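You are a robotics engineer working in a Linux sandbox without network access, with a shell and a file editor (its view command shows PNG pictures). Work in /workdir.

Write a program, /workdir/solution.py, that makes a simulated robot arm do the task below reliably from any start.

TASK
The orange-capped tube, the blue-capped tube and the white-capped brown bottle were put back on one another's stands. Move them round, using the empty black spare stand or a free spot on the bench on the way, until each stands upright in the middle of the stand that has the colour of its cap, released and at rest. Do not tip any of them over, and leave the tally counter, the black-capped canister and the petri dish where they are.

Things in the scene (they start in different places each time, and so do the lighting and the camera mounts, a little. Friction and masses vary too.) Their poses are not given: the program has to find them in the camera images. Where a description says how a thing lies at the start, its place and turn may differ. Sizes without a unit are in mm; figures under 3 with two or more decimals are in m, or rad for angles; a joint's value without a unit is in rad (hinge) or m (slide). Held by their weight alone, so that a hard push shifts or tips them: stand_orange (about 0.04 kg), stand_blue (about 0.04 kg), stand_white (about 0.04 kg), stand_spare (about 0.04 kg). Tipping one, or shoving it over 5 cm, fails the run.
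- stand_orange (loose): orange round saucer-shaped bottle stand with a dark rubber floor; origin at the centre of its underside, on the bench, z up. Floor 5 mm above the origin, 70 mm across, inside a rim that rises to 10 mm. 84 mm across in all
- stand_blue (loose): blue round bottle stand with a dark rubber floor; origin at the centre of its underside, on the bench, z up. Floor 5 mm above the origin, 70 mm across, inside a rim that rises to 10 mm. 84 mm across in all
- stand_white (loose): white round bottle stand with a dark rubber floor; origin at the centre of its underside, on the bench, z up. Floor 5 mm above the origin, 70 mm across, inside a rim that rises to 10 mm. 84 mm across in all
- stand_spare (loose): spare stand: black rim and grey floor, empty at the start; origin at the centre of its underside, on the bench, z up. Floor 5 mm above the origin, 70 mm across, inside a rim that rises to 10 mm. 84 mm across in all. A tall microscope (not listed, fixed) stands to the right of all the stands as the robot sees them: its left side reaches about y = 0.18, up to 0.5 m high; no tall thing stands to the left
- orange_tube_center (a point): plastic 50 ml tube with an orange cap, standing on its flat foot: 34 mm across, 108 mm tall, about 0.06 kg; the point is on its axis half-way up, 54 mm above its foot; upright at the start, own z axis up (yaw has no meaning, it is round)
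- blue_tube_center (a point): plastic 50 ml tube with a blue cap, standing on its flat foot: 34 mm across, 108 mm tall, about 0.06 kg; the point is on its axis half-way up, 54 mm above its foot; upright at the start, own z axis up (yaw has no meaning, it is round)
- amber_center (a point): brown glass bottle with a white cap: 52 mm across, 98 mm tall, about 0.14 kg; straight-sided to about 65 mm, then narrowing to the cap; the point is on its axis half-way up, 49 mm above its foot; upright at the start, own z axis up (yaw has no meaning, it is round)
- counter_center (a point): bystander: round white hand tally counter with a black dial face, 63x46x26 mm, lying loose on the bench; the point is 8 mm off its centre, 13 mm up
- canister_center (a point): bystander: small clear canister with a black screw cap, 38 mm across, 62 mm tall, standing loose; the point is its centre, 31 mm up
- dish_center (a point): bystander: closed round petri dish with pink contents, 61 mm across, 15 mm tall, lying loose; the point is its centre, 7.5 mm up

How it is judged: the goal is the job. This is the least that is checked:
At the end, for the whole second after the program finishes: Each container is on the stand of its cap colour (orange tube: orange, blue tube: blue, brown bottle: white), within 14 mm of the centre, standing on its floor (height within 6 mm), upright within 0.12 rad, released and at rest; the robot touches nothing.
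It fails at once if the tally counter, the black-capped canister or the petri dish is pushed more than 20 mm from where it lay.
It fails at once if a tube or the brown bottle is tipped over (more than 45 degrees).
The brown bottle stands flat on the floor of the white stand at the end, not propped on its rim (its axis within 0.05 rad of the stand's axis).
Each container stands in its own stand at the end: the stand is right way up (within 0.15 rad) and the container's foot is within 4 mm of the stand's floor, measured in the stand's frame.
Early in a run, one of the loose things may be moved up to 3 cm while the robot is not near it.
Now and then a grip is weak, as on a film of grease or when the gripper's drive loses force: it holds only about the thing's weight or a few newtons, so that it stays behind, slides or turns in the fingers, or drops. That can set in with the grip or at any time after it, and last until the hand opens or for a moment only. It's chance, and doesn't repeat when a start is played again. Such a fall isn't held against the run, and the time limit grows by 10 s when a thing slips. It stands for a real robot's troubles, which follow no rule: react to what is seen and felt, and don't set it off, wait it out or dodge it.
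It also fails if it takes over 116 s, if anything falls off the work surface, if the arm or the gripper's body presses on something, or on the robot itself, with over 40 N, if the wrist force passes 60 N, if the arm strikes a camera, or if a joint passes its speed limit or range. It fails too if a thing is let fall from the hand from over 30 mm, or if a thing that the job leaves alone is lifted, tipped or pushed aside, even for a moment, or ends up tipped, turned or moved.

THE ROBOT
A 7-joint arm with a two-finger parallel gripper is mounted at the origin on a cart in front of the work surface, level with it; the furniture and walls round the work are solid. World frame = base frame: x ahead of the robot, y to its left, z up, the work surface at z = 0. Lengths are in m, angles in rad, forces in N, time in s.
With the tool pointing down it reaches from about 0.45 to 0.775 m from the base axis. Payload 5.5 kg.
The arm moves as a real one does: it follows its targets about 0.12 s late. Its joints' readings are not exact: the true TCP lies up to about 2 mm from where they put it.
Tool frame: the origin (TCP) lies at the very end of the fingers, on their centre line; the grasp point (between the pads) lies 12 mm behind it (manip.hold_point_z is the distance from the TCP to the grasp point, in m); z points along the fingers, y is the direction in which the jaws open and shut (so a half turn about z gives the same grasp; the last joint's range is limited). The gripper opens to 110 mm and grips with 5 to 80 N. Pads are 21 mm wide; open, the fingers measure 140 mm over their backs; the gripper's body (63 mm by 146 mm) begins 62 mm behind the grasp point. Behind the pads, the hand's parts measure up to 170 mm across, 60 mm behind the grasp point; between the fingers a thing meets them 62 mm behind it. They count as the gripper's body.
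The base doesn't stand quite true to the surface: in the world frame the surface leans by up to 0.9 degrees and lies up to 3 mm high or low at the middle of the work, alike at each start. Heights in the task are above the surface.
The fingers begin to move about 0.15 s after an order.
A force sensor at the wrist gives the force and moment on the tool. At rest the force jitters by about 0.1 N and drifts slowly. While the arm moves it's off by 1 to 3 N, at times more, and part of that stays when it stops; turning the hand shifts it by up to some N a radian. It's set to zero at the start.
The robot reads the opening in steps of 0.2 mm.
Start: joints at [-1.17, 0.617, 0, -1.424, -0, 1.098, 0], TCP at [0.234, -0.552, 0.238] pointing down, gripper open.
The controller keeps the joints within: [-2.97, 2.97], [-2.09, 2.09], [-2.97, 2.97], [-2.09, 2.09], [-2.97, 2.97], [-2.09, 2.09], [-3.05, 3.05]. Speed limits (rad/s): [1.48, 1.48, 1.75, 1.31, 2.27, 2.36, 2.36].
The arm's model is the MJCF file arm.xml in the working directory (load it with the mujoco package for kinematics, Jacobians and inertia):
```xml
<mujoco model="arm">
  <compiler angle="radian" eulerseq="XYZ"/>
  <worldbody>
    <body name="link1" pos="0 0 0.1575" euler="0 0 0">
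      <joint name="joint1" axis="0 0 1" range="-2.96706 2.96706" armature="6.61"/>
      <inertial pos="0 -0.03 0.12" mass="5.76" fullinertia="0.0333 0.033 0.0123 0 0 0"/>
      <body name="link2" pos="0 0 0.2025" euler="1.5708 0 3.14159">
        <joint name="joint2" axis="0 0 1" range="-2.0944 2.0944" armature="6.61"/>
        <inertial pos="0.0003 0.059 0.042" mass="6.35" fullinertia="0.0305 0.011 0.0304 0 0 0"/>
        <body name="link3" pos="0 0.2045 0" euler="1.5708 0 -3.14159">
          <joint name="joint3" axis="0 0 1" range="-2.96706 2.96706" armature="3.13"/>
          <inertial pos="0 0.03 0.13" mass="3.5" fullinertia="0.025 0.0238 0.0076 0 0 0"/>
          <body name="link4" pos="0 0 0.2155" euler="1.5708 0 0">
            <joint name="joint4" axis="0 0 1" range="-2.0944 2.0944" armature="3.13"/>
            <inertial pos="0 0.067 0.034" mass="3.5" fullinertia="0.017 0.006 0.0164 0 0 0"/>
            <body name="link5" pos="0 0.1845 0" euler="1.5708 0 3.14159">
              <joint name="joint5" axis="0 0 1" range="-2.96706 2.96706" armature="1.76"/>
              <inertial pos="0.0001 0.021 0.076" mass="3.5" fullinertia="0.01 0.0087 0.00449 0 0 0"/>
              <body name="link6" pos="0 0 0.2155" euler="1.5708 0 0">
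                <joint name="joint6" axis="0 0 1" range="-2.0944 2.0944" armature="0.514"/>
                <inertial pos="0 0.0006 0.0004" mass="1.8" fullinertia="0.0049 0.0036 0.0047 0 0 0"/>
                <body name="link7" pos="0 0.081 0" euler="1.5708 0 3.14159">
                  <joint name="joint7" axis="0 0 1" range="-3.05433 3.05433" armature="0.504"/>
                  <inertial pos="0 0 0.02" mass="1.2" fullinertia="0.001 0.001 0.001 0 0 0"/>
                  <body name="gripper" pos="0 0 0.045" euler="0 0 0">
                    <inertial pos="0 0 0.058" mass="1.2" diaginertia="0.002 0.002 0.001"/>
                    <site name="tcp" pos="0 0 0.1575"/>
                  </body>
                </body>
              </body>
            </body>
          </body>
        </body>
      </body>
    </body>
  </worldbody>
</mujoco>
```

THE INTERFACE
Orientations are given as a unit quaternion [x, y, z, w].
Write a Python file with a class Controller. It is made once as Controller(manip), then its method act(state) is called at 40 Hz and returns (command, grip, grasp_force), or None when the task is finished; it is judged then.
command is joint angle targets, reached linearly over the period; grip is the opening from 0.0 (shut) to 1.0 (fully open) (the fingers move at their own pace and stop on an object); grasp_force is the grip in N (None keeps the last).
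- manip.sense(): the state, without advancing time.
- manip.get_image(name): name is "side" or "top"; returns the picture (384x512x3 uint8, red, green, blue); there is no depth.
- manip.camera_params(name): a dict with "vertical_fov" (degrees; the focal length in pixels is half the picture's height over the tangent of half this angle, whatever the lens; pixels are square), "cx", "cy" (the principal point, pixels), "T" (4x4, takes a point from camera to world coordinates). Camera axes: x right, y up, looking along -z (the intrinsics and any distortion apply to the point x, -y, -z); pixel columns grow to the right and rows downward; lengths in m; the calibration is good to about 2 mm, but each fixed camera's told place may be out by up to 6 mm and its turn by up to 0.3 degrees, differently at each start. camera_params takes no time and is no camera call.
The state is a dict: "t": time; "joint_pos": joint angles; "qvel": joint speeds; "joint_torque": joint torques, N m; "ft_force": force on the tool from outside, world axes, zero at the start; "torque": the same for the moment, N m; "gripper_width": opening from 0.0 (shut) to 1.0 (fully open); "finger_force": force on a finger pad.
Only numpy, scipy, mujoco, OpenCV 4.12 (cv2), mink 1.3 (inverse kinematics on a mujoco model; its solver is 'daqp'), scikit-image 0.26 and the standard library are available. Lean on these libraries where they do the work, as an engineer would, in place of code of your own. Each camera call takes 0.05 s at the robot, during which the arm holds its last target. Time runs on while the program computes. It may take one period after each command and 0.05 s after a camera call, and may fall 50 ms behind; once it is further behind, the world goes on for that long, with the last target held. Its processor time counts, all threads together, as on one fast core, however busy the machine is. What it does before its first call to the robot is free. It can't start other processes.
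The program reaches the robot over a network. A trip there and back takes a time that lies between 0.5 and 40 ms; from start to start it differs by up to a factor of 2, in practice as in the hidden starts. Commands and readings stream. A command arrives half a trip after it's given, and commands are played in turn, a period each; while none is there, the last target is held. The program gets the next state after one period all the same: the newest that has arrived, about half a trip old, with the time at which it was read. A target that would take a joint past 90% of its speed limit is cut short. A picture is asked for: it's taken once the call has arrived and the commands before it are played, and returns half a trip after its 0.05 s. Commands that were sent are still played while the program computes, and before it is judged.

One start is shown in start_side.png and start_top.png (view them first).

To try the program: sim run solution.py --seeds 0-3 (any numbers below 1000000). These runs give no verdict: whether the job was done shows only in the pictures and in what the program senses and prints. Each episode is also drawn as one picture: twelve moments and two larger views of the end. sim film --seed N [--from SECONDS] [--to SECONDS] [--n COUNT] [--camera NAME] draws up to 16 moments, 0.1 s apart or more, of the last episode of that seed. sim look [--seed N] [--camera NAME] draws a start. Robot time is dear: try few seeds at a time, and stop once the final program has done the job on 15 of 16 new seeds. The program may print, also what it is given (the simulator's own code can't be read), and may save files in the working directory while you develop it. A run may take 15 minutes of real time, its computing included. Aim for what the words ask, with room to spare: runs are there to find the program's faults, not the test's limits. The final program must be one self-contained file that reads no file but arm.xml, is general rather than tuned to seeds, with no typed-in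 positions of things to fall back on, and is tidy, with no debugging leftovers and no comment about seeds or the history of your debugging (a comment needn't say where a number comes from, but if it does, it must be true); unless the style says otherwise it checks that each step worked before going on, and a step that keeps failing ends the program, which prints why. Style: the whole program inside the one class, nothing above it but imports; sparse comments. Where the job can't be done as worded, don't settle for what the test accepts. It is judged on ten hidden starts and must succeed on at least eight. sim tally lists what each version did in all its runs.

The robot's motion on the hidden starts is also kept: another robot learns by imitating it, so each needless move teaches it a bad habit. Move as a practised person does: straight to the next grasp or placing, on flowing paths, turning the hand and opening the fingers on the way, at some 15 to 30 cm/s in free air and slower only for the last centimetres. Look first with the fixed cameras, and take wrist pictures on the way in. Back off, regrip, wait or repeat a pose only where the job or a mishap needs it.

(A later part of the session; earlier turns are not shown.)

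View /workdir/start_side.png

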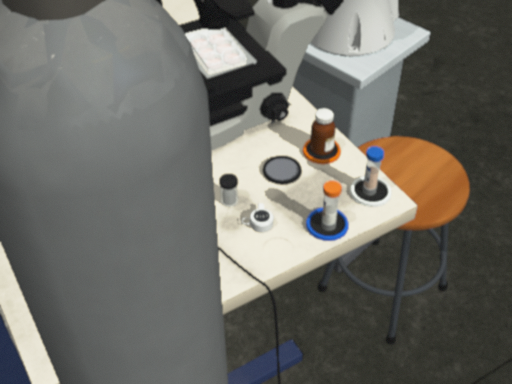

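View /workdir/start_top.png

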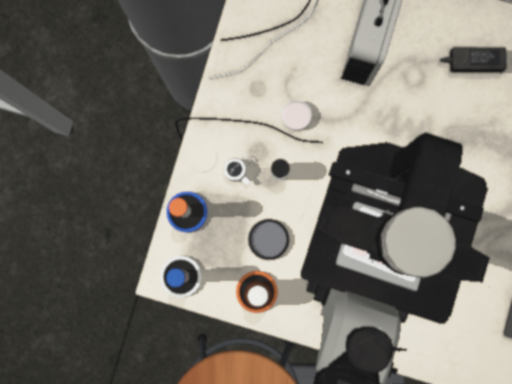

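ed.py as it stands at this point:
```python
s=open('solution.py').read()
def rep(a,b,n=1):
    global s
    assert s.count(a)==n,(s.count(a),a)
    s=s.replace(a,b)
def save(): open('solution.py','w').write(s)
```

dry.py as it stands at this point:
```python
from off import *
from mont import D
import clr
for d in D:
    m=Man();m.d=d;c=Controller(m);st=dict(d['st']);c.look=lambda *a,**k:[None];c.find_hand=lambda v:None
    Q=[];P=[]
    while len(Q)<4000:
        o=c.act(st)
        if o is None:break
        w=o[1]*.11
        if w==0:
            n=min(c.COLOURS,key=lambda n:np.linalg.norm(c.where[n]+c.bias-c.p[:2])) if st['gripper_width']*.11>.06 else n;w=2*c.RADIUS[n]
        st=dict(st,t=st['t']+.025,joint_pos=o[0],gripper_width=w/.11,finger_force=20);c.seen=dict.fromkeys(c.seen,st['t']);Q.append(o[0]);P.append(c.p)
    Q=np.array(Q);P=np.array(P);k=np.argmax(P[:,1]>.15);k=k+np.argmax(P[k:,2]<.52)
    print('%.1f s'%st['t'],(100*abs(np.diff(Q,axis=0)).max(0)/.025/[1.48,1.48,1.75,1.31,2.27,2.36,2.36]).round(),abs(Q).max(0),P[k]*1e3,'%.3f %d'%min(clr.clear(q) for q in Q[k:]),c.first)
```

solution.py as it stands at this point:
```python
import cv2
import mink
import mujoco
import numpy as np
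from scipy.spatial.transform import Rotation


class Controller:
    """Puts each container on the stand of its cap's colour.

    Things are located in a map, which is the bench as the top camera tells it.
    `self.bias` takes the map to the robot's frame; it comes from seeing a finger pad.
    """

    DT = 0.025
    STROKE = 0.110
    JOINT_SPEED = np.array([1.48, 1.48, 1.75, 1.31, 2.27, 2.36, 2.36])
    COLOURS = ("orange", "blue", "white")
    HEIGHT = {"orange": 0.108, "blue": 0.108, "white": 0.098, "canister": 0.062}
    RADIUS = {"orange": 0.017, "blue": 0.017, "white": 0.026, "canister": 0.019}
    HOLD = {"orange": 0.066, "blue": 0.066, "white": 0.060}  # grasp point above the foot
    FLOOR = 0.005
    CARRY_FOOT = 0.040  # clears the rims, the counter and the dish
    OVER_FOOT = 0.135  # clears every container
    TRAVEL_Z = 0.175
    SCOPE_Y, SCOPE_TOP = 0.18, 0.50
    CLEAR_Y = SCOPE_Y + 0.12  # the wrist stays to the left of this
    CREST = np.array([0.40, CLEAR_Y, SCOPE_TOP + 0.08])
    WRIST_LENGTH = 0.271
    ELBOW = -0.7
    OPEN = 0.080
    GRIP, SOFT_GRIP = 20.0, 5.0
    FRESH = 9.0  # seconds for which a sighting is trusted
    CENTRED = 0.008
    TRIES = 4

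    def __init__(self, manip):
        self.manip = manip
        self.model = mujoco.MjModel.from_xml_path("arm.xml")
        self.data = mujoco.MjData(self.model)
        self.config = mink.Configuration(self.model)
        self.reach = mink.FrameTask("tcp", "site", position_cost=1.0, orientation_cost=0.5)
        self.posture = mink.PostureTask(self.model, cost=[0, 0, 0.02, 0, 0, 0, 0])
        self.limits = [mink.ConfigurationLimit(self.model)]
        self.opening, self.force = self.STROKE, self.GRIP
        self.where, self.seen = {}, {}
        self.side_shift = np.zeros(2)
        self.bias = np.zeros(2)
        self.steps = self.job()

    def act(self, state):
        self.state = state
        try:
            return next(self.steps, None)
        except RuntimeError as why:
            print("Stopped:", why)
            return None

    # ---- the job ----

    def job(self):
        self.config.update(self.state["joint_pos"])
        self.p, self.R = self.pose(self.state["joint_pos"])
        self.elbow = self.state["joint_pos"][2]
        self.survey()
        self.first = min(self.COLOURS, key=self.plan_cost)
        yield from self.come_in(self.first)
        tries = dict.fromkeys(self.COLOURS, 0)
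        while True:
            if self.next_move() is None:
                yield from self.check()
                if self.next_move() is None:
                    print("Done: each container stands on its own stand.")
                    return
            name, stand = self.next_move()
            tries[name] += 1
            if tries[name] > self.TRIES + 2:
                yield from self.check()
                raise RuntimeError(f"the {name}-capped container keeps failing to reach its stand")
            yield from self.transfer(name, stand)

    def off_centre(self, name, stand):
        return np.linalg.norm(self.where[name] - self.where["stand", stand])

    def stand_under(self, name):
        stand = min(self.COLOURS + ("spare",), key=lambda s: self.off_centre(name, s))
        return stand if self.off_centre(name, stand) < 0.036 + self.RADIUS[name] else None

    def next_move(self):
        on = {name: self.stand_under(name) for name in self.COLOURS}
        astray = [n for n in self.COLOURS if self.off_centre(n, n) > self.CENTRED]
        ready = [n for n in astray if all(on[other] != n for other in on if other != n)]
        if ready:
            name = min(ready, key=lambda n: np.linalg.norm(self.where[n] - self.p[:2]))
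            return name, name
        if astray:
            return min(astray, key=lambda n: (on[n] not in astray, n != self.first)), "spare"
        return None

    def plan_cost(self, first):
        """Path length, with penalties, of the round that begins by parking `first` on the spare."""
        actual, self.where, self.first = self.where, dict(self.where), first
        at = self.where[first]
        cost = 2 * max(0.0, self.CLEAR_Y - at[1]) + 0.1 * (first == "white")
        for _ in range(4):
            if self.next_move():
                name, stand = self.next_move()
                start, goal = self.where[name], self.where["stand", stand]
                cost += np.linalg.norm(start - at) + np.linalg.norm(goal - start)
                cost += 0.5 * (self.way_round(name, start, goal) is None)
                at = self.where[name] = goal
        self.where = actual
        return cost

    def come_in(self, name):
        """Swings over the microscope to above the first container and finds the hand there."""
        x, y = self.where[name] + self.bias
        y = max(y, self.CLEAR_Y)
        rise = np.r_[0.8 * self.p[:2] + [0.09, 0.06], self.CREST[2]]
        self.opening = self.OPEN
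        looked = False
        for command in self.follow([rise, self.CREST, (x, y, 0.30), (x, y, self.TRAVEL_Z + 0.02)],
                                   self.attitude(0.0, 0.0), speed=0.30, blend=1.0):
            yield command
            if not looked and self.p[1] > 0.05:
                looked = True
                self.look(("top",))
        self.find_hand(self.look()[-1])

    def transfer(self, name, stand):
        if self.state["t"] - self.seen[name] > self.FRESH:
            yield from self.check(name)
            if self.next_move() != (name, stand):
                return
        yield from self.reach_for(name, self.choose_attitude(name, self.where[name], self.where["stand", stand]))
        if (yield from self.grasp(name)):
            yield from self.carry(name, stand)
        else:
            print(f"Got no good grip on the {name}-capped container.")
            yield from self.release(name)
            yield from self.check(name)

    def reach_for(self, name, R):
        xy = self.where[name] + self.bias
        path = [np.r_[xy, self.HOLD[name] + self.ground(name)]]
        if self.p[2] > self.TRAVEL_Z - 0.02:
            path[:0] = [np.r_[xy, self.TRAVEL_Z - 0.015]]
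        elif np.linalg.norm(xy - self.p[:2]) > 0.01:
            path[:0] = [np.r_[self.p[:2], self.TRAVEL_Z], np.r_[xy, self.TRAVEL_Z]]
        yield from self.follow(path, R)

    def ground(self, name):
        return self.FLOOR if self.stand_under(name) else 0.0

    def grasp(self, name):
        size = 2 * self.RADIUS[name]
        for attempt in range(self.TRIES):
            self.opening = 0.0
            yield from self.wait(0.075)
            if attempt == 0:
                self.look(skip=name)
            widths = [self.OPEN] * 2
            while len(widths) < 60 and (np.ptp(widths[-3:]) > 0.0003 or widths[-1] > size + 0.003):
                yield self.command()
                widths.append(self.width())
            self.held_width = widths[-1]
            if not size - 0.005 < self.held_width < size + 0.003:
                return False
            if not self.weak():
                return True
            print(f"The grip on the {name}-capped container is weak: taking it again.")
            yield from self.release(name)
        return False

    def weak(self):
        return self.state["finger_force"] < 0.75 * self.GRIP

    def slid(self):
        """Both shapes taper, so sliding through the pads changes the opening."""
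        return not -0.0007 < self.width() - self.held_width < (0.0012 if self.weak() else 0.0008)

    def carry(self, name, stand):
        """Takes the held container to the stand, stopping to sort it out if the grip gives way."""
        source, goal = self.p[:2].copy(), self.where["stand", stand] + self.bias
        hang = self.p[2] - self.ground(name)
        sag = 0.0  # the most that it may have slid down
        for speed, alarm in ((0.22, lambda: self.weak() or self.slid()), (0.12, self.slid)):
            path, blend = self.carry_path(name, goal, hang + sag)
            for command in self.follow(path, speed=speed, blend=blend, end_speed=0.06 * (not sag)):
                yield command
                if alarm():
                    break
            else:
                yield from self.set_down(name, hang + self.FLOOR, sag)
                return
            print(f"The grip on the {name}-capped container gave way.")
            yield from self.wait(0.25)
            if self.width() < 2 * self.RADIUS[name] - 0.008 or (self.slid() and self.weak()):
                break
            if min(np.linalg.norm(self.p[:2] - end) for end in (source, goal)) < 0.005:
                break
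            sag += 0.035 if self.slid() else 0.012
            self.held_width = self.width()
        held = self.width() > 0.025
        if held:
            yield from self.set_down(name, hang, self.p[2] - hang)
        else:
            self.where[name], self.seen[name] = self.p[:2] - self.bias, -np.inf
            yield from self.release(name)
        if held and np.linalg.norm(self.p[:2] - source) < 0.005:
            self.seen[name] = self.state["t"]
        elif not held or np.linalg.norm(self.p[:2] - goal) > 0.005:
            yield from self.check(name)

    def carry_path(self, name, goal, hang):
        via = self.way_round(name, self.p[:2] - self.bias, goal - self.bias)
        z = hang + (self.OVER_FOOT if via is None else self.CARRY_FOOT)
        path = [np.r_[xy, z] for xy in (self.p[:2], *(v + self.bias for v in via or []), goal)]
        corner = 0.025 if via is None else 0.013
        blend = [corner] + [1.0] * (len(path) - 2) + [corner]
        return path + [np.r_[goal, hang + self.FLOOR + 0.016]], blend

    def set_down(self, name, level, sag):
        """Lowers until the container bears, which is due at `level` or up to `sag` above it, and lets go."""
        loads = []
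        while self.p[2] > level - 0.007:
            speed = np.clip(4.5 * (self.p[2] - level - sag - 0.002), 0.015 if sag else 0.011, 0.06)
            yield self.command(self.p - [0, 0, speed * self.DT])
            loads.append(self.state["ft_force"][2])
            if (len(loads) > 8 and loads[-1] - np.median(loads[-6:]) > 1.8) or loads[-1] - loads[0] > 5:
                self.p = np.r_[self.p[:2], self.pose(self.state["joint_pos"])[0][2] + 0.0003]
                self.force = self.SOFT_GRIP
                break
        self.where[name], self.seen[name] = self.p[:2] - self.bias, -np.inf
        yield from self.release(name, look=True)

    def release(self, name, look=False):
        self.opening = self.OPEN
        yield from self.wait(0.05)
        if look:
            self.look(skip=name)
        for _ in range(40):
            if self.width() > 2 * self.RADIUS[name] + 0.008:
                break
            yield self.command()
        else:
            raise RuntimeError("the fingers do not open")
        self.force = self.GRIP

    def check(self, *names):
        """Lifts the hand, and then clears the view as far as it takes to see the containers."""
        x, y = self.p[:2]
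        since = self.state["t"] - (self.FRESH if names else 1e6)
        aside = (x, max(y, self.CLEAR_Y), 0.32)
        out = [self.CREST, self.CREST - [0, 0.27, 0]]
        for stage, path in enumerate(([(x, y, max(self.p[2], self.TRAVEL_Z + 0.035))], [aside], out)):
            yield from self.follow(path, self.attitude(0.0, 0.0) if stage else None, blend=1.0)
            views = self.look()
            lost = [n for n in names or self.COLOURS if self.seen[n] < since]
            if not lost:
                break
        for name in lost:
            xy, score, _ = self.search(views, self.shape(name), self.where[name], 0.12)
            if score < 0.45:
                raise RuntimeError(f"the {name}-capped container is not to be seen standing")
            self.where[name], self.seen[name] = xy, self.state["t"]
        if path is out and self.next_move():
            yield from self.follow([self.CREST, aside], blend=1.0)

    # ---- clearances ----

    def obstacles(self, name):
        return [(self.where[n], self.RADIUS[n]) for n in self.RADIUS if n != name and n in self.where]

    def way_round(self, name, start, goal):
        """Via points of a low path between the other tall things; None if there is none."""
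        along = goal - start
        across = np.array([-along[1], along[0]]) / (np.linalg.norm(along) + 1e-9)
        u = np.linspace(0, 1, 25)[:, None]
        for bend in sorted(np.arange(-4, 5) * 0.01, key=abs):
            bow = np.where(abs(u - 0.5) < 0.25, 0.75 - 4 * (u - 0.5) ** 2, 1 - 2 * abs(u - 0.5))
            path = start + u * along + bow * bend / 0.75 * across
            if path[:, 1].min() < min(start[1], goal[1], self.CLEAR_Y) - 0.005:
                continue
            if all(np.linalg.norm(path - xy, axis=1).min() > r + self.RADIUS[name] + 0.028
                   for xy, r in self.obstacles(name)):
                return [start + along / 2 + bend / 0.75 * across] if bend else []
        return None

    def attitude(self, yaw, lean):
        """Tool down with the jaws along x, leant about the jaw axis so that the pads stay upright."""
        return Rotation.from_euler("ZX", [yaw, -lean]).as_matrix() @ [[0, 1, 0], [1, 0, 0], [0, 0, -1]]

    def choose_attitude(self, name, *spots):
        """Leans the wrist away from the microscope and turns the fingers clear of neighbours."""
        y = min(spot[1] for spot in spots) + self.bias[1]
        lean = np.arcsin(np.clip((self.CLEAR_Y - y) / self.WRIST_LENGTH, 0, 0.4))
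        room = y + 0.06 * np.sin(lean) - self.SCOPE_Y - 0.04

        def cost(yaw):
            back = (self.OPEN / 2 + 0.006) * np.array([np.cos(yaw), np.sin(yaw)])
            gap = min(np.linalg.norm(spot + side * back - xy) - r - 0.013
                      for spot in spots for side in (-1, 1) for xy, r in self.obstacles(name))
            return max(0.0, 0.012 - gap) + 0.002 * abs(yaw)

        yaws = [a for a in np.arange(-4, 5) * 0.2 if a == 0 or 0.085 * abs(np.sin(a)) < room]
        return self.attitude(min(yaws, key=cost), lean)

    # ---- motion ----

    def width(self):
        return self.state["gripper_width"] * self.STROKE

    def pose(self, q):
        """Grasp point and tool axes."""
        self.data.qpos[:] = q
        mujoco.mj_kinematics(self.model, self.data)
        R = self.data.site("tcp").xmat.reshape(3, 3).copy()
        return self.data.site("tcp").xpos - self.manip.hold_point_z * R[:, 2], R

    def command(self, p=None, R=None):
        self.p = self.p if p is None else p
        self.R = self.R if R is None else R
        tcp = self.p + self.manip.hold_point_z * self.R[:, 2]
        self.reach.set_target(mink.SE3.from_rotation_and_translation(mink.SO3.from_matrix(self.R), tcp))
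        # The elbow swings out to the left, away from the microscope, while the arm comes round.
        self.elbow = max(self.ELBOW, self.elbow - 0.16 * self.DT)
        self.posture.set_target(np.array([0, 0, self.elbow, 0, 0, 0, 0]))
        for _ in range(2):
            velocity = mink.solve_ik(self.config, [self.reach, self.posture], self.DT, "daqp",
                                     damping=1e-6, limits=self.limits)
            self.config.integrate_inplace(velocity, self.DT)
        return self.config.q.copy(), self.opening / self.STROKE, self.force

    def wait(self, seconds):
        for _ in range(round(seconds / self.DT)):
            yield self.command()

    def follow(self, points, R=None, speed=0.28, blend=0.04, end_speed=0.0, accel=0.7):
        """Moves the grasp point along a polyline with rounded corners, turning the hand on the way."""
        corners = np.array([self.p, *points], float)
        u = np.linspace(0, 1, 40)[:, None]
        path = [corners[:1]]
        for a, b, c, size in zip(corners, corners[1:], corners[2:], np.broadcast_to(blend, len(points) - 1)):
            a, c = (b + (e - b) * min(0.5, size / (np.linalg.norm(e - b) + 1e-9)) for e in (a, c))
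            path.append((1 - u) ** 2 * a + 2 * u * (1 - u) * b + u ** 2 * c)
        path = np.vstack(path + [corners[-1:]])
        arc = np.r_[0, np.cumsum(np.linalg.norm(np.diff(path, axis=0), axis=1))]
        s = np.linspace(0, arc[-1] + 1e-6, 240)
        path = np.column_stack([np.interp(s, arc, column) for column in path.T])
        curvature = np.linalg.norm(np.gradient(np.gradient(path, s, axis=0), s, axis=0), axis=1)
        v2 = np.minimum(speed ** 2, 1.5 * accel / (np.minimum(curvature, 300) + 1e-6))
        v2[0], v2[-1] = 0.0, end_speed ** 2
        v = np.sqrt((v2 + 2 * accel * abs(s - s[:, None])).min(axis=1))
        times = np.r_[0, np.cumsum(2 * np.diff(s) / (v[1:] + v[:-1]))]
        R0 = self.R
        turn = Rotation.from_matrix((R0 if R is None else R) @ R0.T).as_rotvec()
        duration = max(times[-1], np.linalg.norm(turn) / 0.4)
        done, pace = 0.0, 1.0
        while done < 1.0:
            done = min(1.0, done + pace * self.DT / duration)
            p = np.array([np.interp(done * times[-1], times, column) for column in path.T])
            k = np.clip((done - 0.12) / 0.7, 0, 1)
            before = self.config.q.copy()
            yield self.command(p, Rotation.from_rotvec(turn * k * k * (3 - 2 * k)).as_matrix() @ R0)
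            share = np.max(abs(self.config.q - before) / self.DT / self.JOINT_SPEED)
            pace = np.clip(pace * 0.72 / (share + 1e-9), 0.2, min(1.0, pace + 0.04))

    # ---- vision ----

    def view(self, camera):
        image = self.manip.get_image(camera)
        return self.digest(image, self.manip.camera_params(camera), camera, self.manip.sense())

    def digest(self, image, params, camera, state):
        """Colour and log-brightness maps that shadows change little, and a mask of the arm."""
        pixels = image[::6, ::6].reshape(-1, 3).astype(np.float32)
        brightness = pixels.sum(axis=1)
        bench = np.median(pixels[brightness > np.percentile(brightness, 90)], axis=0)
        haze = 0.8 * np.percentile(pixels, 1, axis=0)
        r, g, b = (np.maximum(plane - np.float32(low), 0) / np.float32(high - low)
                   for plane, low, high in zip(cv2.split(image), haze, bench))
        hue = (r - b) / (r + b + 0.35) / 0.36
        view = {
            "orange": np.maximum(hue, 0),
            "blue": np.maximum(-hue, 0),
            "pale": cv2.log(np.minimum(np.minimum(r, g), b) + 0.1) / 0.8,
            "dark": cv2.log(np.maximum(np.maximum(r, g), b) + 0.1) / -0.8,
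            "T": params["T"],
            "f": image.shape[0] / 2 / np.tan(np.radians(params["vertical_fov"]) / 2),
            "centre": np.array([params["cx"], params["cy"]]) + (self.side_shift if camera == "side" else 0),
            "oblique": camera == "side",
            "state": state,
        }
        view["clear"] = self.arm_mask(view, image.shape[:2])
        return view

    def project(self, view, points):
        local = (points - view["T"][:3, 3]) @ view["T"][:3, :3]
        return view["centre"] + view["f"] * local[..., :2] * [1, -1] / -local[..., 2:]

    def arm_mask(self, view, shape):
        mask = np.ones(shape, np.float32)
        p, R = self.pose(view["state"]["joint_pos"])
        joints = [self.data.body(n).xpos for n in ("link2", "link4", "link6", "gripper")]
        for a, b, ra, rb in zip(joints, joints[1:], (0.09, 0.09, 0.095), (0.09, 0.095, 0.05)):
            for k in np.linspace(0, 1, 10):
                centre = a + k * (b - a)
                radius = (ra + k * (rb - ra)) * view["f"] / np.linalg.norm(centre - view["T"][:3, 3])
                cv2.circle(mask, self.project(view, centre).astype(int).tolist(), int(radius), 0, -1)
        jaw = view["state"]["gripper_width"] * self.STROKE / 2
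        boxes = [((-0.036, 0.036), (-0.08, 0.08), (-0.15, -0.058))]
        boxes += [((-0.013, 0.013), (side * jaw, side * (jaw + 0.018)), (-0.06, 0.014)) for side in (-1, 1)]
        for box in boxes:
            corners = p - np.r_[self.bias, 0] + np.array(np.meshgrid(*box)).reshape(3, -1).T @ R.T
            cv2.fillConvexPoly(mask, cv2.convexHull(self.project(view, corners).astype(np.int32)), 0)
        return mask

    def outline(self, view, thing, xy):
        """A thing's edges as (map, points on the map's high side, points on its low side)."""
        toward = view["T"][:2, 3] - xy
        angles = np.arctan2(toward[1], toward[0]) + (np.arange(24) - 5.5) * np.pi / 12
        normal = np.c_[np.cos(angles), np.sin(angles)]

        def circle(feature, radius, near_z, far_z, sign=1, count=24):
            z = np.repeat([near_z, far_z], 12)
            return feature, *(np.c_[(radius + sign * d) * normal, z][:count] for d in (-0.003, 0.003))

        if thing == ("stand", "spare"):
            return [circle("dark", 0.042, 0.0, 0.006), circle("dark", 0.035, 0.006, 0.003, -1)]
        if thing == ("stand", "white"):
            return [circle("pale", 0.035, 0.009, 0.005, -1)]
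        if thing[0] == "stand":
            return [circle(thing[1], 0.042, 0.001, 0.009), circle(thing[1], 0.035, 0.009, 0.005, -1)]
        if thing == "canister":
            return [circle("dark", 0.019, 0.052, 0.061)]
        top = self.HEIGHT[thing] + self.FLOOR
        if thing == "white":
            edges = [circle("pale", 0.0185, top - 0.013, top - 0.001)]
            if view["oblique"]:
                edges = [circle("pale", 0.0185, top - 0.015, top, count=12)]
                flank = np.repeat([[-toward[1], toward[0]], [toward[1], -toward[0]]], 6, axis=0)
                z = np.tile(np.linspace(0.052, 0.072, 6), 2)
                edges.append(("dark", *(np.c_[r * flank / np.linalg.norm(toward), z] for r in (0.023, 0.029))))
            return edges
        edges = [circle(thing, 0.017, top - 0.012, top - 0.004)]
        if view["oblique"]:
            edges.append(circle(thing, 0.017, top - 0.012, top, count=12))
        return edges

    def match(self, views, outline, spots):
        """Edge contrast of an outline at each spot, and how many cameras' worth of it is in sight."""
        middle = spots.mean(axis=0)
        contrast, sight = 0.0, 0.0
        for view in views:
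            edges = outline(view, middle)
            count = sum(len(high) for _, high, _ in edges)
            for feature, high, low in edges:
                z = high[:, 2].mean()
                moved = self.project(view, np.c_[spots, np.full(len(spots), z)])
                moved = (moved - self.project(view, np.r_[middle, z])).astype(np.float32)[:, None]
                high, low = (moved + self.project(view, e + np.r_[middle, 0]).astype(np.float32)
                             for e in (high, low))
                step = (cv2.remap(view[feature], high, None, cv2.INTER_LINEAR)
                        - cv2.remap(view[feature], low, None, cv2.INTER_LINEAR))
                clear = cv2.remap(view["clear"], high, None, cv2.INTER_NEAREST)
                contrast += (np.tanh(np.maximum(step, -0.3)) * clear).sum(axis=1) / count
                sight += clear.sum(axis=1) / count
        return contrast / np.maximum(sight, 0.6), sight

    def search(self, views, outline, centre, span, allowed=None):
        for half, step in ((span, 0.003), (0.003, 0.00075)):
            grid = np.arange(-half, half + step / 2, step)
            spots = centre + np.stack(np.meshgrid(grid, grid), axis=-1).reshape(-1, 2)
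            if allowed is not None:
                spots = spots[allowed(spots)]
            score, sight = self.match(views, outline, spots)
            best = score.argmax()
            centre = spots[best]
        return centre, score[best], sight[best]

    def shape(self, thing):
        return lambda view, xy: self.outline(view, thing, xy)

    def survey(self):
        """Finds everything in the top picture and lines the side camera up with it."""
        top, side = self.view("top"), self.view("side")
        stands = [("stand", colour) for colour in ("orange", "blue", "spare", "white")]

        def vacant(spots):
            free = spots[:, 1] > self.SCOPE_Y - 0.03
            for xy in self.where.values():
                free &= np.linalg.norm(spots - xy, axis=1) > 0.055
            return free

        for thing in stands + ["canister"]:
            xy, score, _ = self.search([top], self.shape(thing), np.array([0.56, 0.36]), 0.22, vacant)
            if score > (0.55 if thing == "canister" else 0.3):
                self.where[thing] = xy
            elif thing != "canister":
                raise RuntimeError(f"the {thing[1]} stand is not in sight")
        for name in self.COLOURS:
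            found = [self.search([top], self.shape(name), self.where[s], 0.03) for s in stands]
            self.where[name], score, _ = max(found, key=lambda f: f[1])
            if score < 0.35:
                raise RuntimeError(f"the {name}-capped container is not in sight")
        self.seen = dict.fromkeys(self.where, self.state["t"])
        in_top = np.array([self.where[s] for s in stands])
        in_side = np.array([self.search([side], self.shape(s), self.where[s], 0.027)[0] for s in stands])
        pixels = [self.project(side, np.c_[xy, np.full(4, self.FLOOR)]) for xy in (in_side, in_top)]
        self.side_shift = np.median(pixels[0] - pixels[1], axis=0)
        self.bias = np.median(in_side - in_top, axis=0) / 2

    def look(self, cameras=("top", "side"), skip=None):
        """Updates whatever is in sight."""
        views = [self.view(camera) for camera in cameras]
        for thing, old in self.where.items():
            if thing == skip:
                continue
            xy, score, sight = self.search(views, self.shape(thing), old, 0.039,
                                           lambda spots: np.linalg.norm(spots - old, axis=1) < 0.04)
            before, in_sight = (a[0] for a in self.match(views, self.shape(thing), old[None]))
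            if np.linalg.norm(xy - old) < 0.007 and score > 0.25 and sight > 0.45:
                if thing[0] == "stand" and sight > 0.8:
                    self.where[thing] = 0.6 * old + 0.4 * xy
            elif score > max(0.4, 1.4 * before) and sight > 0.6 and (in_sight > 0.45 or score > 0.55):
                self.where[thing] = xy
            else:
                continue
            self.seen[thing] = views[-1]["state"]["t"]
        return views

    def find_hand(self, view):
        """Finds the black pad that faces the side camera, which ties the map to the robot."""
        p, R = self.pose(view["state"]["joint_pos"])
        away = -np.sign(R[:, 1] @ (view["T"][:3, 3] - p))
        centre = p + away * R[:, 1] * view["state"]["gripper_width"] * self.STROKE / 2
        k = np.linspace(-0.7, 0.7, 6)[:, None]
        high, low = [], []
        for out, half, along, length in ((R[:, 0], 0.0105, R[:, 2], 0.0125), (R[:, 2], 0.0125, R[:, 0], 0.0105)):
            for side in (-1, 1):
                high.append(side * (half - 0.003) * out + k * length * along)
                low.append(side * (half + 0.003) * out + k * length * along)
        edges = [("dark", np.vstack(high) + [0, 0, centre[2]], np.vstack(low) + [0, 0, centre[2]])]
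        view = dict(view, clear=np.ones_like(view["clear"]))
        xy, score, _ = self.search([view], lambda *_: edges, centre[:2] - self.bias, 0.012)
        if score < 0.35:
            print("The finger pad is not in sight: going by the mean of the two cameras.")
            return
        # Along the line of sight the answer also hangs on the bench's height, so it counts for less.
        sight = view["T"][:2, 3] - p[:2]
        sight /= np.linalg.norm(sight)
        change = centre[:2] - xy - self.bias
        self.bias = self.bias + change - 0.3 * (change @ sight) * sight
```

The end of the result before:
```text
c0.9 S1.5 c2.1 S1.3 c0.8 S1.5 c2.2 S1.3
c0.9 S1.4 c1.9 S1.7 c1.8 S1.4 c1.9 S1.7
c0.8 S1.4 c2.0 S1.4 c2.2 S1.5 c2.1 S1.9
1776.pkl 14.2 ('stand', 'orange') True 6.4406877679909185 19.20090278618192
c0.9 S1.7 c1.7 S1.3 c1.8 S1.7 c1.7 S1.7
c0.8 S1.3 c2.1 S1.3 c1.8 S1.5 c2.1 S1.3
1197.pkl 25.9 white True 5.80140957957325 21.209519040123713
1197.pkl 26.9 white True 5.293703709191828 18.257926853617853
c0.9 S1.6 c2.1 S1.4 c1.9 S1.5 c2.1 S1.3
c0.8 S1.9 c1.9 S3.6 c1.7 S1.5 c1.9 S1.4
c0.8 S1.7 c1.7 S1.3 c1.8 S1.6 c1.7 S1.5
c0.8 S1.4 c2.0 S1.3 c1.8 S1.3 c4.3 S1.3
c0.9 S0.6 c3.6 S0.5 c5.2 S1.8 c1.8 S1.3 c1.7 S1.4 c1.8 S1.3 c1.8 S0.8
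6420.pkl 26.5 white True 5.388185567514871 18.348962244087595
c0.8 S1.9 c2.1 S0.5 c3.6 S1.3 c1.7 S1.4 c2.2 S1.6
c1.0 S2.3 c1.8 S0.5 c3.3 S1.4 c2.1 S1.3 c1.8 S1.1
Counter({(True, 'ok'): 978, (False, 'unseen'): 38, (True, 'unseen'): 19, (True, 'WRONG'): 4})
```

```bash
cd /workdir; python - <<'E'
import ed
from ed import rep,save
rep('''            else:
                continue
            self.seen[thing]''','''            else:
                if in_sight > 0.8 and before < 0.15:
                    self.seen[thing] = -np.inf
                continue
            self.seen[thing]''')
rep("FRESH = 9.0","FRESH = 6.0")
rep('''        since = self.state["t"] - (self.FRESH if names else 1e6)
''','''        since = self.state["t"] if names else 0.0
''')
rep("if path is out and self.next_move():","if path is out and (names or self.next_move()):")
rep("centre[:2] - self.bias, 0.012)","centre[:2] - self.bias, 0.015)")
rep('''        for thing in stands + ["canister"]:
            xy, score, _ = self.search([top], self.shape(thing), np.array([0.56, 0.36]), 0.22, vacant)
''','''        span = 0.22  # the bench in reach to the left of the microscope
        middle = np.array([0.56, self.SCOPE_Y - 0.04 + span])
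        for thing in stands + ["canister"]:
            xy, score, _ = self.search([top], self.shape(thing), middle, span, vacant)
''')
rep('''        self.steps = self.job()''','''        self.state = self.p = self.R = self.elbow = self.first = self.held_width = None
        self.steps = self.job()''')
rep('''            if tries[name] > self.TRIES + 2:''','''            if tries[name] > self.TRIES + (name == self.first):''')
save()
E
cat solution.py; python dry.py | grep -v Done | head -3
```

```text
import cv2
import mink
import mujoco
import numpy as np
from scipy.spatial.transform import Rotation


class Controller:
    """Puts each container on the stand of its cap's colour.

    Things are located in a map, which is the bench as the top camera tells it.
    `self.bias` takes the map to the robot's frame; it comes from seeing a finger pad.
    """

    DT = 0.025
    STROKE = 0.110
    JOINT_SPEED = np.array([1.48, 1.48, 1.75, 1.31, 2.27, 2.36, 2.36])
    COLOURS = ("orange", "blue", "white")
    HEIGHT = {"orange": 0.108, "blue": 0.108, "white": 0.098, "canister": 0.062}
    RADIUS = {"orange": 0.017, "blue": 0.017, "white": 0.026, "canister": 0.019}
    HOLD = {"orange": 0.066, "blue": 0.066, "white": 0.060}  # grasp point above the foot
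    FLOOR = 0.005
    CARRY_FOOT = 0.040  # clears the rims, the counter and the dish
    OVER_FOOT = 0.135  # clears every container
    TRAVEL_Z = 0.175
    SCOPE_Y, SCOPE_TOP = 0.18, 0.50
    CLEAR_Y = SCOPE_Y + 0.12  # the wrist stays to the left of this
    CREST = np.array([0.40, CLEAR_Y, SCOPE_TOP + 0.08])
    WRIST_LENGTH = 0.271
    ELBOW = -0.7
    OPEN = 0.080
    GRIP, SOFT_GRIP = 20.0, 5.0
    FRESH = 6.0  # seconds for which a sighting is trusted
    CENTRED = 0.008
    TRIES = 4

    def __init__(self, manip):
        self.manip = manip
        self.model = mujoco.MjModel.from_xml_path("arm.xml")
        self.data = mujoco.MjData(self.model)
        self.config = mink.Configuration(self.model)
        self.reach = mink.FrameTask("tcp", "site", position_cost=1.0, orientation_cost=0.5)
        self.posture = mink.PostureTask(self.model, cost=[0, 0, 0.02, 0, 0, 0, 0])
        self.limits = [mink.ConfigurationLimit(self.model)]
        self.opening, self.force = self.STROKE, self.GRIP
        self.where, self.seen = {}, {}
        self.side_shift = np.zeros(2)
        self.bias = np.zeros(2)
        self.state = self.p = self.R = self.elbow = self.first = self.held_width = None
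        self.steps = self.job()

    def act(self, state):
        self.state = state
        try:
            return next(self.steps, None)
        except RuntimeError as why:
            print("Stopped:", why)
            return None

    # ---- the job ----

    def job(self):
        self.config.update(self.state["joint_pos"])
        self.p, self.R = self.pose(self.state["joint_pos"])
        self.elbow = self.state["joint_pos"][2]
        self.survey()
        self.first = min(self.COLOURS, key=self.plan_cost)
        yield from self.come_in(self.first)
        tries = dict.fromkeys(self.COLOURS, 0)
        while True:
            if self.next_move() is None:
                yield from self.check()
                if self.next_move() is None:
                    print("Done: each container stands on its own stand.")
                    return
            name, stand = self.next_move()
            tries[name] += 1
            if tries[name] > self.TRIES + (name == self.first):
                yield from self.check()
                raise RuntimeError(f"the {name}-capped container keeps failing to reach its stand")
            yield from self.transfer(name, stand)

    def off_centre(self, name, stand):
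        return np.linalg.norm(self.where[name] - self.where["stand", stand])

    def stand_under(self, name):
        stand = min(self.COLOURS + ("spare",), key=lambda s: self.off_centre(name, s))
        return stand if self.off_centre(name, stand) < 0.036 + self.RADIUS[name] else None

    def next_move(self):
        on = {name: self.stand_under(name) for name in self.COLOURS}
        astray = [n for n in self.COLOURS if self.off_centre(n, n) > self.CENTRED]
        ready = [n for n in astray if all(on[other] != n for other in on if other != n)]
        if ready:
            name = min(ready, key=lambda n: np.linalg.norm(self.where[n] - self.p[:2]))
            return name, name
        if astray:
            return min(astray, key=lambda n: (on[n] not in astray, n != self.first)), "spare"
        return None

    def plan_cost(self, first):
        """Path length, with penalties, of the round that begins by parking `first` on the spare."""
        actual, self.where, self.first = self.where, dict(self.where), first
        at = self.where[first]
        cost = 2 * max(0.0, self.CLEAR_Y - at[1]) + 0.1 * (first == "white")
        for _ in range(4):
            if self.next_move():
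                name, stand = self.next_move()
                start, goal = self.where[name], self.where["stand", stand]
                cost += np.linalg.norm(start - at) + np.linalg.norm(goal - start)
                cost += 0.5 * (self.way_round(name, start, goal) is None)
                at = self.where[name] = goal
        self.where = actual
        return cost

    def come_in(self, name):
        """Swings over the microscope to above the first container and finds the hand there."""
        x, y = self.where[name] + self.bias
        y = max(y, self.CLEAR_Y)
        rise = np.r_[0.8 * self.p[:2] + [0.09, 0.06], self.CREST[2]]
        self.opening = self.OPEN
        looked = False
        for command in self.follow([rise, self.CREST, (x, y, 0.30), (x, y, self.TRAVEL_Z + 0.02)],
                                   self.attitude(0.0, 0.0), speed=0.30, blend=1.0):
            yield command
            if not looked and self.p[1] > 0.05:
                looked = True
                self.look(("top",))
        self.find_hand(self.look()[-1])

    def transfer(self, name, stand):
        if self.state["t"] - self.seen[name] > self.FRESH:
            yield from self.check(name)
            if self.next_move() != (name, stand):
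                return
        yield from self.reach_for(name, self.choose_attitude(name, self.where[name], self.where["stand", stand]))
        if (yield from self.grasp(name)):
            yield from self.carry(name, stand)
        else:
            print(f"Got no good grip on the {name}-capped container.")
            yield from self.release(name)
            yield from self.check(name)

    def reach_for(self, name, R):
        xy = self.where[name] + self.bias
        path = [np.r_[xy, self.HOLD[name] + self.ground(name)]]
        if self.p[2] > self.TRAVEL_Z - 0.02:
            path[:0] = [np.r_[xy, self.TRAVEL_Z - 0.015]]
        elif np.linalg.norm(xy - self.p[:2]) > 0.01:
            path[:0] = [np.r_[self.p[:2], self.TRAVEL_Z], np.r_[xy, self.TRAVEL_Z]]
        yield from self.follow(path, R)

    def ground(self, name):
        return self.FLOOR if self.stand_under(name) else 0.0

    def grasp(self, name):
        size = 2 * self.RADIUS[name]
        for attempt in range(self.TRIES):
            self.opening = 0.0
            yield from self.wait(0.075)
            if attempt == 0:
                self.look(skip=name)
            widths = [self.OPEN] * 2
            while len(widths) < 60 and (np.ptp(widths[-3:]) > 0.0003 or widths[-1] > size + 0.003):
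                yield self.command()
                widths.append(self.width())
            self.held_width = widths[-1]
            if not size - 0.005 < self.held_width < size + 0.003:
                return False
            if not self.weak():
                return True
            print(f"The grip on the {name}-capped container is weak: taking it again.")
            yield from self.release(name)
        return False

    def weak(self):
        return self.state["finger_force"] < 0.75 * self.GRIP

    def slid(self):
        """Both shapes taper, so sliding through the pads changes the opening."""
        return not -0.0007 < self.width() - self.held_width < (0.0012 if self.weak() else 0.0008)

    def carry(self, name, stand):
        """Takes the held container to the stand, stopping to sort it out if the grip gives way."""
        source, goal = self.p[:2].copy(), self.where["stand", stand] + self.bias
        hang = self.p[2] - self.ground(name)
        sag = 0.0  # the most that it may have slid down
        for speed, alarm in ((0.22, lambda: self.weak() or self.slid()), (0.12, self.slid)):
            path, blend = self.carry_path(name, goal, hang + sag)
            for command in self.follow(path, speed=speed, blend=blend, end_speed=0.06 * (not sag)):
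                yield command
                if alarm():
                    break
            else:
                yield from self.set_down(name, hang + self.FLOOR, sag)
                return
            print(f"The grip on the {name}-capped container gave way.")
            yield from self.wait(0.25)
            if self.width() < 2 * self.RADIUS[name] - 0.008 or (self.slid() and self.weak()):
                break
            if min(np.linalg.norm(self.p[:2] - end) for end in (source, goal)) < 0.005:
                break
            sag += 0.035 if self.slid() else 0.012
            self.held_width = self.width()
        held = self.width() > 0.025
        if held:
            yield from self.set_down(name, hang, self.p[2] - hang)
        else:
            self.where[name], self.seen[name] = self.p[:2] - self.bias, -np.inf
            yield from self.release(name)
        if held and np.linalg.norm(self.p[:2] - source) < 0.005:
            self.seen[name] = self.state["t"]
        elif not held or np.linalg.norm(self.p[:2] - goal) > 0.005:
            yield from self.check(name)

    def carry_path(self, name, goal, hang):
        via = self.way_round(name, self.p[:2] - self.bias, goal - self.bias)
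        z = hang + (self.OVER_FOOT if via is None else self.CARRY_FOOT)
        path = [np.r_[xy, z] for xy in (self.p[:2], *(v + self.bias for v in via or []), goal)]
        corner = 0.025 if via is None else 0.013
        blend = [corner] + [1.0] * (len(path) - 2) + [corner]
        return path + [np.r_[goal, hang + self.FLOOR + 0.016]], blend

    def set_down(self, name, level, sag):
        """Lowers until the container bears, which is due at `level` or up to `sag` above it, and lets go."""
        loads = []
        while self.p[2] > level - 0.007:
            speed = np.clip(4.5 * (self.p[2] - level - sag - 0.002), 0.015 if sag else 0.011, 0.06)
            yield self.command(self.p - [0, 0, speed * self.DT])
            loads.append(self.state["ft_force"][2])
            if (len(loads) > 8 and loads[-1] - np.median(loads[-6:]) > 1.8) or loads[-1] - loads[0] > 5:
                self.p = np.r_[self.p[:2], self.pose(self.state["joint_pos"])[0][2] + 0.0003]
                self.force = self.SOFT_GRIP
                break
        self.where[name], self.seen[name] = self.p[:2] - self.bias, -np.inf
        yield from self.release(name, look=True)

    def release(self, name, look=False):
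        self.opening = self.OPEN
        yield from self.wait(0.05)
        if look:
            self.look(skip=name)
        for _ in range(40):
            if self.width() > 2 * self.RADIUS[name] + 0.008:
                break
            yield self.command()
        else:
            raise RuntimeError("the fingers do not open")
        self.force = self.GRIP

    def check(self, *names):
        """Lifts the hand, and then clears the view as far as it takes to see the containers."""
        x, y = self.p[:2]
        since = self.state["t"] if names else 0.0
        aside = (x, max(y, self.CLEAR_Y), 0.32)
        out = [self.CREST, self.CREST - [0, 0.27, 0]]
        for stage, path in enumerate(([(x, y, max(self.p[2], self.TRAVEL_Z + 0.035))], [aside], out)):
            yield from self.follow(path, self.attitude(0.0, 0.0) if stage else None, blend=1.0)
            views = self.look()
            lost = [n for n in names or self.COLOURS if self.seen[n] < since]
            if not lost:
                break
        for name in lost:
            xy, score, _ = self.search(views, self.shape(name), self.where[name], 0.12)
            if score < 0.45:
                raise RuntimeError(f"the {name}-capped container is not to be seen standing")
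            self.where[name], self.seen[name] = xy, self.state["t"]
        if path is out and (names or self.next_move()):
            yield from self.follow([self.CREST, aside], blend=1.0)

    # ---- clearances ----

    def obstacles(self, name):
        return [(self.where[n], self.RADIUS[n]) for n in self.RADIUS if n != name and n in self.where]

    def way_round(self, name, start, goal):
        """Via points of a low path between the other tall things; None if there is none."""
        along = goal - start
        across = np.array([-along[1], along[0]]) / (np.linalg.norm(along) + 1e-9)
        u = np.linspace(0, 1, 25)[:, None]
        for bend in sorted(np.arange(-4, 5) * 0.01, key=abs):
            bow = np.where(abs(u - 0.5) < 0.25, 0.75 - 4 * (u - 0.5) ** 2, 1 - 2 * abs(u - 0.5))
            path = start + u * along + bow * bend / 0.75 * across
            if path[:, 1].min() < min(start[1], goal[1], self.CLEAR_Y) - 0.005:
                continue
            if all(np.linalg.norm(path - xy, axis=1).min() > r + self.RADIUS[name] + 0.028
                   for xy, r in self.obstacles(name)):
                return [start + along / 2 + bend / 0.75 * across] if bend else []
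        return None

    def attitude(self, yaw, lean):
        """Tool down with the jaws along x, leant about the jaw axis so that the pads stay upright."""
        return Rotation.from_euler("ZX", [yaw, -lean]).as_matrix() @ [[0, 1, 0], [1, 0, 0], [0, 0, -1]]

    def choose_attitude(self, name, *spots):
        """Leans the wrist away from the microscope and turns the fingers clear of neighbours."""
        y = min(spot[1] for spot in spots) + self.bias[1]
        lean = np.arcsin(np.clip((self.CLEAR_Y - y) / self.WRIST_LENGTH, 0, 0.4))
        room = y + 0.06 * np.sin(lean) - self.SCOPE_Y - 0.04

        def cost(yaw):
            back = (self.OPEN / 2 + 0.006) * np.array([np.cos(yaw), np.sin(yaw)])
            gap = min(np.linalg.norm(spot + side * back - xy) - r - 0.013
                      for spot in spots for side in (-1, 1) for xy, r in self.obstacles(name))
            return max(0.0, 0.012 - gap) + 0.002 * abs(yaw)

        yaws = [a for a in np.arange(-4, 5) * 0.2 if a == 0 or 0.085 * abs(np.sin(a)) < room]
        return self.attitude(min(yaws, key=cost), lean)

    # ---- motion ----

    def width(self):
        return self.state["gripper_width"] * self.STROKE

    def pose(self, q):
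        """Grasp point and tool axes."""
        self.data.qpos[:] = q
        mujoco.mj_kinematics(self.model, self.data)
        R = self.data.site("tcp").xmat.reshape(3, 3).copy()
        return self.data.site("tcp").xpos - self.manip.hold_point_z * R[:, 2], R

    def command(self, p=None, R=None):
        self.p = self.p if p is None else p
        self.R = self.R if R is None else R
        tcp = self.p + self.manip.hold_point_z * self.R[:, 2]
        self.reach.set_target(mink.SE3.from_rotation_and_translation(mink.SO3.from_matrix(self.R), tcp))
        # The elbow swings out to the left, away from the microscope, while the arm comes round.
        self.elbow = max(self.ELBOW, self.elbow - 0.16 * self.DT)
        self.posture.set_target(np.array([0, 0, self.elbow, 0, 0, 0, 0]))
        for _ in range(2):
            velocity = mink.solve_ik(self.config, [self.reach, self.posture], self.DT, "daqp",
                                     damping=1e-6, limits=self.limits)
            self.config.integrate_inplace(velocity, self.DT)
        return self.config.q.copy(), self.opening / self.STROKE, self.force

    def wait(self, seconds):
        for _ in range(round(seconds / self.DT)):
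            yield self.command()

    def follow(self, points, R=None, speed=0.28, blend=0.04, end_speed=0.0, accel=0.7):
        """Moves the grasp point along a polyline with rounded corners, turning the hand on the way."""
        corners = np.array([self.p, *points], float)
        u = np.linspace(0, 1, 40)[:, None]
        path = [corners[:1]]
        for a, b, c, size in zip(corners, corners[1:], corners[2:], np.broadcast_to(blend, len(points) - 1)):
            a, c = (b + (e - b) * min(0.5, size / (np.linalg.norm(e - b) + 1e-9)) for e in (a, c))
            path.append((1 - u) ** 2 * a + 2 * u * (1 - u) * b + u ** 2 * c)
        path = np.vstack(path + [corners[-1:]])
        arc = np.r_[0, np.cumsum(np.linalg.norm(np.diff(path, axis=0), axis=1))]
        s = np.linspace(0, arc[-1] + 1e-6, 240)
        path = np.column_stack([np.interp(s, arc, column) for column in path.T])
        curvature = np.linalg.norm(np.gradient(np.gradient(path, s, axis=0), s, axis=0), axis=1)
        v2 = np.minimum(speed ** 2, 1.5 * accel / (np.minimum(curvature, 300) + 1e-6))
        v2[0], v2[-1] = 0.0, end_speed ** 2
        v = np.sqrt((v2 + 2 * accel * abs(s - s[:, None])).min(axis=1))
        times = np.r_[0, np.cumsum(2 * np.diff(s) / (v[1:] + v[:-1]))]
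        R0 = self.R
        turn = Rotation.from_matrix((R0 if R is None else R) @ R0.T).as_rotvec()
        duration = max(times[-1], np.linalg.norm(turn) / 0.4)
        done, pace = 0.0, 1.0
        while done < 1.0:
            done = min(1.0, done + pace * self.DT / duration)
            p = np.array([np.interp(done * times[-1], times, column) for column in path.T])
            k = np.clip((done - 0.12) / 0.7, 0, 1)
            before = self.config.q.copy()
            yield self.command(p, Rotation.from_rotvec(turn * k * k * (3 - 2 * k)).as_matrix() @ R0)
            share = np.max(abs(self.config.q - before) / self.DT / self.JOINT_SPEED)
            pace = np.clip(pace * 0.72 / (share + 1e-9), 0.2, min(1.0, pace + 0.04))

    # ---- vision ----

    def view(self, camera):
        image = self.manip.get_image(camera)
        return self.digest(image, self.manip.camera_params(camera), camera, self.manip.sense())

    def digest(self, image, params, camera, state):
        """Colour and log-brightness maps that shadows change little, and a mask of the arm."""
        pixels = image[::6, ::6].reshape(-1, 3).astype(np.float32)
        brightness = pixels.sum(axis=1)
        bench = np.median(pixels[brightness > np.percentile(brightness, 90)], axis=0)
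        haze = 0.8 * np.percentile(pixels, 1, axis=0)
        r, g, b = (np.maximum(plane - np.float32(low), 0) / np.float32(high - low)
                   for plane, low, high in zip(cv2.split(image), haze, bench))
        hue = (r - b) / (r + b + 0.35) / 0.36
        view = {
            "orange": np.maximum(hue, 0),
            "blue": np.maximum(-hue, 0),
            "pale": cv2.log(np.minimum(np.minimum(r, g), b) + 0.1) / 0.8,
            "dark": cv2.log(np.maximum(np.maximum(r, g), b) + 0.1) / -0.8,
            "T": params["T"],
            "f": image.shape[0] / 2 / np.tan(np.radians(params["vertical_fov"]) / 2),
            "centre": np.array([params["cx"], params["cy"]]) + (self.side_shift if camera == "side" else 0),
            "oblique": camera == "side",
            "state": state,
        }
        view["clear"] = self.arm_mask(view, image.shape[:2])
        return view

    def project(self, view, points):
        local = (points - view["T"][:3, 3]) @ view["T"][:3, :3]
        return view["centre"] + view["f"] * local[..., :2] * [1, -1] / -local[..., 2:]

    def arm_mask(self, view, shape):
        mask = np.ones(shape, np.float32)
        p, R = self.pose(view["state"]["joint_pos"])
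        joints = [self.data.body(n).xpos for n in ("link2", "link4", "link6", "gripper")]
        for a, b, ra, rb in zip(joints, joints[1:], (0.09, 0.09, 0.095), (0.09, 0.095, 0.05)):
            for k in np.linspace(0, 1, 10):
                centre = a + k * (b - a)
                radius = (ra + k * (rb - ra)) * view["f"] / np.linalg.norm(centre - view["T"][:3, 3])
                cv2.circle(mask, self.project(view, centre).astype(int).tolist(), int(radius), 0, -1)
        jaw = view["state"]["gripper_width"] * self.STROKE / 2
        boxes = [((-0.036, 0.036), (-0.08, 0.08), (-0.15, -0.058))]
        boxes += [((-0.013, 0.013), (side * jaw, side * (jaw + 0.018)), (-0.06, 0.014)) for side in (-1, 1)]
        for box in boxes:
            corners = p - np.r_[self.bias, 0] + np.array(np.meshgrid(*box)).reshape(3, -1).T @ R.T
            cv2.fillConvexPoly(mask, cv2.convexHull(self.project(view, corners).astype(np.int32)), 0)
        return mask

    def outline(self, view, thing, xy):
        """A thing's edges as (map, points on the map's high side, points on its low side)."""
        toward = view["T"][:2, 3] - xy
        angles = np.arctan2(toward[1], toward[0]) + (np.arange(24) - 5.5) * np.pi / 12
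        normal = np.c_[np.cos(angles), np.sin(angles)]

        def circle(feature, radius, near_z, far_z, sign=1, count=24):
            z = np.repeat([near_z, far_z], 12)
            return feature, *(np.c_[(radius + sign * d) * normal, z][:count] for d in (-0.003, 0.003))

        if thing == ("stand", "spare"):
            return [circle("dark", 0.042, 0.0, 0.006), circle("dark", 0.035, 0.006, 0.003, -1)]
        if thing == ("stand", "white"):
            return [circle("pale", 0.035, 0.009, 0.005, -1)]
        if thing[0] == "stand":
            return [circle(thing[1], 0.042, 0.001, 0.009), circle(thing[1], 0.035, 0.009, 0.005, -1)]
        if thing == "canister":
            return [circle("dark", 0.019, 0.052, 0.061)]
        top = self.HEIGHT[thing] + self.FLOOR
        if thing == "white":
            edges = [circle("pale", 0.0185, top - 0.013, top - 0.001)]
            if view["oblique"]:
                edges = [circle("pale", 0.0185, top - 0.015, top, count=12)]
                flank = np.repeat([[-toward[1], toward[0]], [toward[1], -toward[0]]], 6, axis=0)
                z = np.tile(np.linspace(0.052, 0.072, 6), 2)
                edges.append(("dark", *(np.c_[r * flank / np.linalg.norm(toward), z] for r in (0.023, 0.029))))
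            return edges
        edges = [circle(thing, 0.017, top - 0.012, top - 0.004)]
        if view["oblique"]:
            edges.append(circle(thing, 0.017, top - 0.012, top, count=12))
        return edges

    def match(self, views, outline, spots):
        """Edge contrast of an outline at each spot, and how many cameras' worth of it is in sight."""
        middle = spots.mean(axis=0)
        contrast, sight = 0.0, 0.0
        for view in views:
            edges = outline(view, middle)
            count = sum(len(high) for _, high, _ in edges)
            for feature, high, low in edges:
                z = high[:, 2].mean()
                moved = self.project(view, np.c_[spots, np.full(len(spots), z)])
                moved = (moved - self.project(view, np.r_[middle, z])).astype(np.float32)[:, None]
                high, low = (moved + self.project(view, e + np.r_[middle, 0]).astype(np.float32)
                             for e in (high, low))
                step = (cv2.remap(view[feature], high, None, cv2.INTER_LINEAR)
                        - cv2.remap(view[feature], low, None, cv2.INTER_LINEAR))
                clear = cv2.remap(view["clear"], high, None, cv2.INTER_NEAREST)
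                contrast += (np.tanh(np.maximum(step, -0.3)) * clear).sum(axis=1) / count
                sight += clear.sum(axis=1) / count
        return contrast / np.maximum(sight, 0.6), sight

    def search(self, views, outline, centre, span, allowed=None):
        for half, step in ((span, 0.003), (0.003, 0.00075)):
            grid = np.arange(-half, half + step / 2, step)
            spots = centre + np.stack(np.meshgrid(grid, grid), axis=-1).reshape(-1, 2)
            if allowed is not None:
                spots = spots[allowed(spots)]
            score, sight = self.match(views, outline, spots)
            best = score.argmax()
            centre = spots[best]
        return centre, score[best], sight[best]

    def shape(self, thing):
        return lambda view, xy: self.outline(view, thing, xy)

    def survey(self):
        """Finds everything in the top picture and lines the side camera up with it."""
        top, side = self.view("top"), self.view("side")
        stands = [("stand", colour) for colour in ("orange", "blue", "spare", "white")]

        def vacant(spots):
            free = spots[:, 1] > self.SCOPE_Y - 0.03
            for xy in self.where.values():
                free &= np.linalg.norm(spots - xy, axis=1) > 0.055
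            return free

        span = 0.22  # the bench in reach to the left of the microscope
        middle = np.array([0.56, self.SCOPE_Y - 0.04 + span])
        for thing in stands + ["canister"]:
            xy, score, _ = self.search([top], self.shape(thing), middle, span, vacant)
            if score > (0.55 if thing == "canister" else 0.3):
                self.where[thing] = xy
            elif thing != "canister":
                raise RuntimeError(f"the {thing[1]} stand is not in sight")
        for name in self.COLOURS:
            found = [self.search([top], self.shape(name), self.where[s], 0.03) for s in stands]
            self.where[name], score, _ = max(found, key=lambda f: f[1])
            if score < 0.35:
                raise RuntimeError(f"the {name}-capped container is not in sight")
        self.seen = dict.fromkeys(self.where, self.state["t"])
        in_top = np.array([self.where[s] for s in stands])
        in_side = np.array([self.search([side], self.shape(s), self.where[s], 0.027)[0] for s in stands])
        pixels = [self.project(side, np.c_[xy, np.full(4, self.FLOOR)]) for xy in (in_side, in_top)]
        self.side_shift = np.median(pixels[0] - pixels[1], axis=0)
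        self.bias = np.median(in_side - in_top, axis=0) / 2

    def look(self, cameras=("top", "side"), skip=None):
        """Updates whatever is in sight."""
        views = [self.view(camera) for camera in cameras]
        for thing, old in self.where.items():
            if thing == skip:
                continue
            xy, score, sight = self.search(views, self.shape(thing), old, 0.039,
                                           lambda spots: np.linalg.norm(spots - old, axis=1) < 0.04)
            before, in_sight = (a[0] for a in self.match(views, self.shape(thing), old[None]))
            if np.linalg.norm(xy - old) < 0.007 and score > 0.25 and sight > 0.45:
                if thing[0] == "stand" and sight > 0.8:
                    self.where[thing] = 0.6 * old + 0.4 * xy
            elif score > max(0.4, 1.4 * before) and sight > 0.6 and (in_sight > 0.45 or score > 0.55):
                self.where[thing] = xy
            else:
                if in_sight > 0.8 and before < 0.15:
                    self.seen[thing] = -np.inf
                continue
            self.seen[thing] = views[-1]["state"]["t"]
        return views

    def find_hand(self, view):
        """Finds the black pad that faces the side camera, which ties the map to the robot."""
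        p, R = self.pose(view["state"]["joint_pos"])
        away = -np.sign(R[:, 1] @ (view["T"][:3, 3] - p))
        centre = p + away * R[:, 1] * view["state"]["gripper_width"] * self.STROKE / 2
        k = np.linspace(-0.7, 0.7, 6)[:, None]
        high, low = [], []
        for out, half, along, length in ((R[:, 0], 0.0105, R[:, 2], 0.0125), (R[:, 2], 0.0125, R[:, 0], 0.0105)):
            for side in (-1, 1):
                high.append(side * (half - 0.003) * out + k * length * along)
                low.append(side * (half + 0.003) * out + k * length * along)
        edges = [("dark", np.vstack(high) + [0, 0, centre[2]], np.vstack(low) + [0, 0, centre[2]])]
        view = dict(view, clear=np.ones_like(view["clear"]))
        xy, score, _ = self.search([view], lambda *_: edges, centre[:2] - self.bias, 0.015)
        if score < 0.35:
            print("The finger pad is not in sight: going by the mean of the two cameras.")
            return
        # Along the line of sight the answer also hangs on the bench's height, so it counts for less.
        sight = view["T"][:2, 3] - p[:2]
        sight /= np.linalg.norm(sight)
        change = centre[:2] - xy - self.bias
        self.bias = self.bias + change - 0.3 * (change @ sight) * sight
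24.2 s [73. 36.  9. 71. 33. 26. 46.] [1.2  1.3  0.7  1.65 0.78 1.76 2.09] [408.6  262.44 517.49] -0.024 15 orange
24.6 s [73. 41.  9. 74. 31. 23. 45.] [1.23 1.21 0.7  1.83 0.75 1.76 2.13] [403.56 287.9  516.39] -0.004 20 orange
25.3 s [73. 41.  9. 78. 33. 23. 45.] [1.2  1.28 0.7  1.82 0.81 1.76 2.09] [404.6  288.47 518.35] -0.045 15 orange
```

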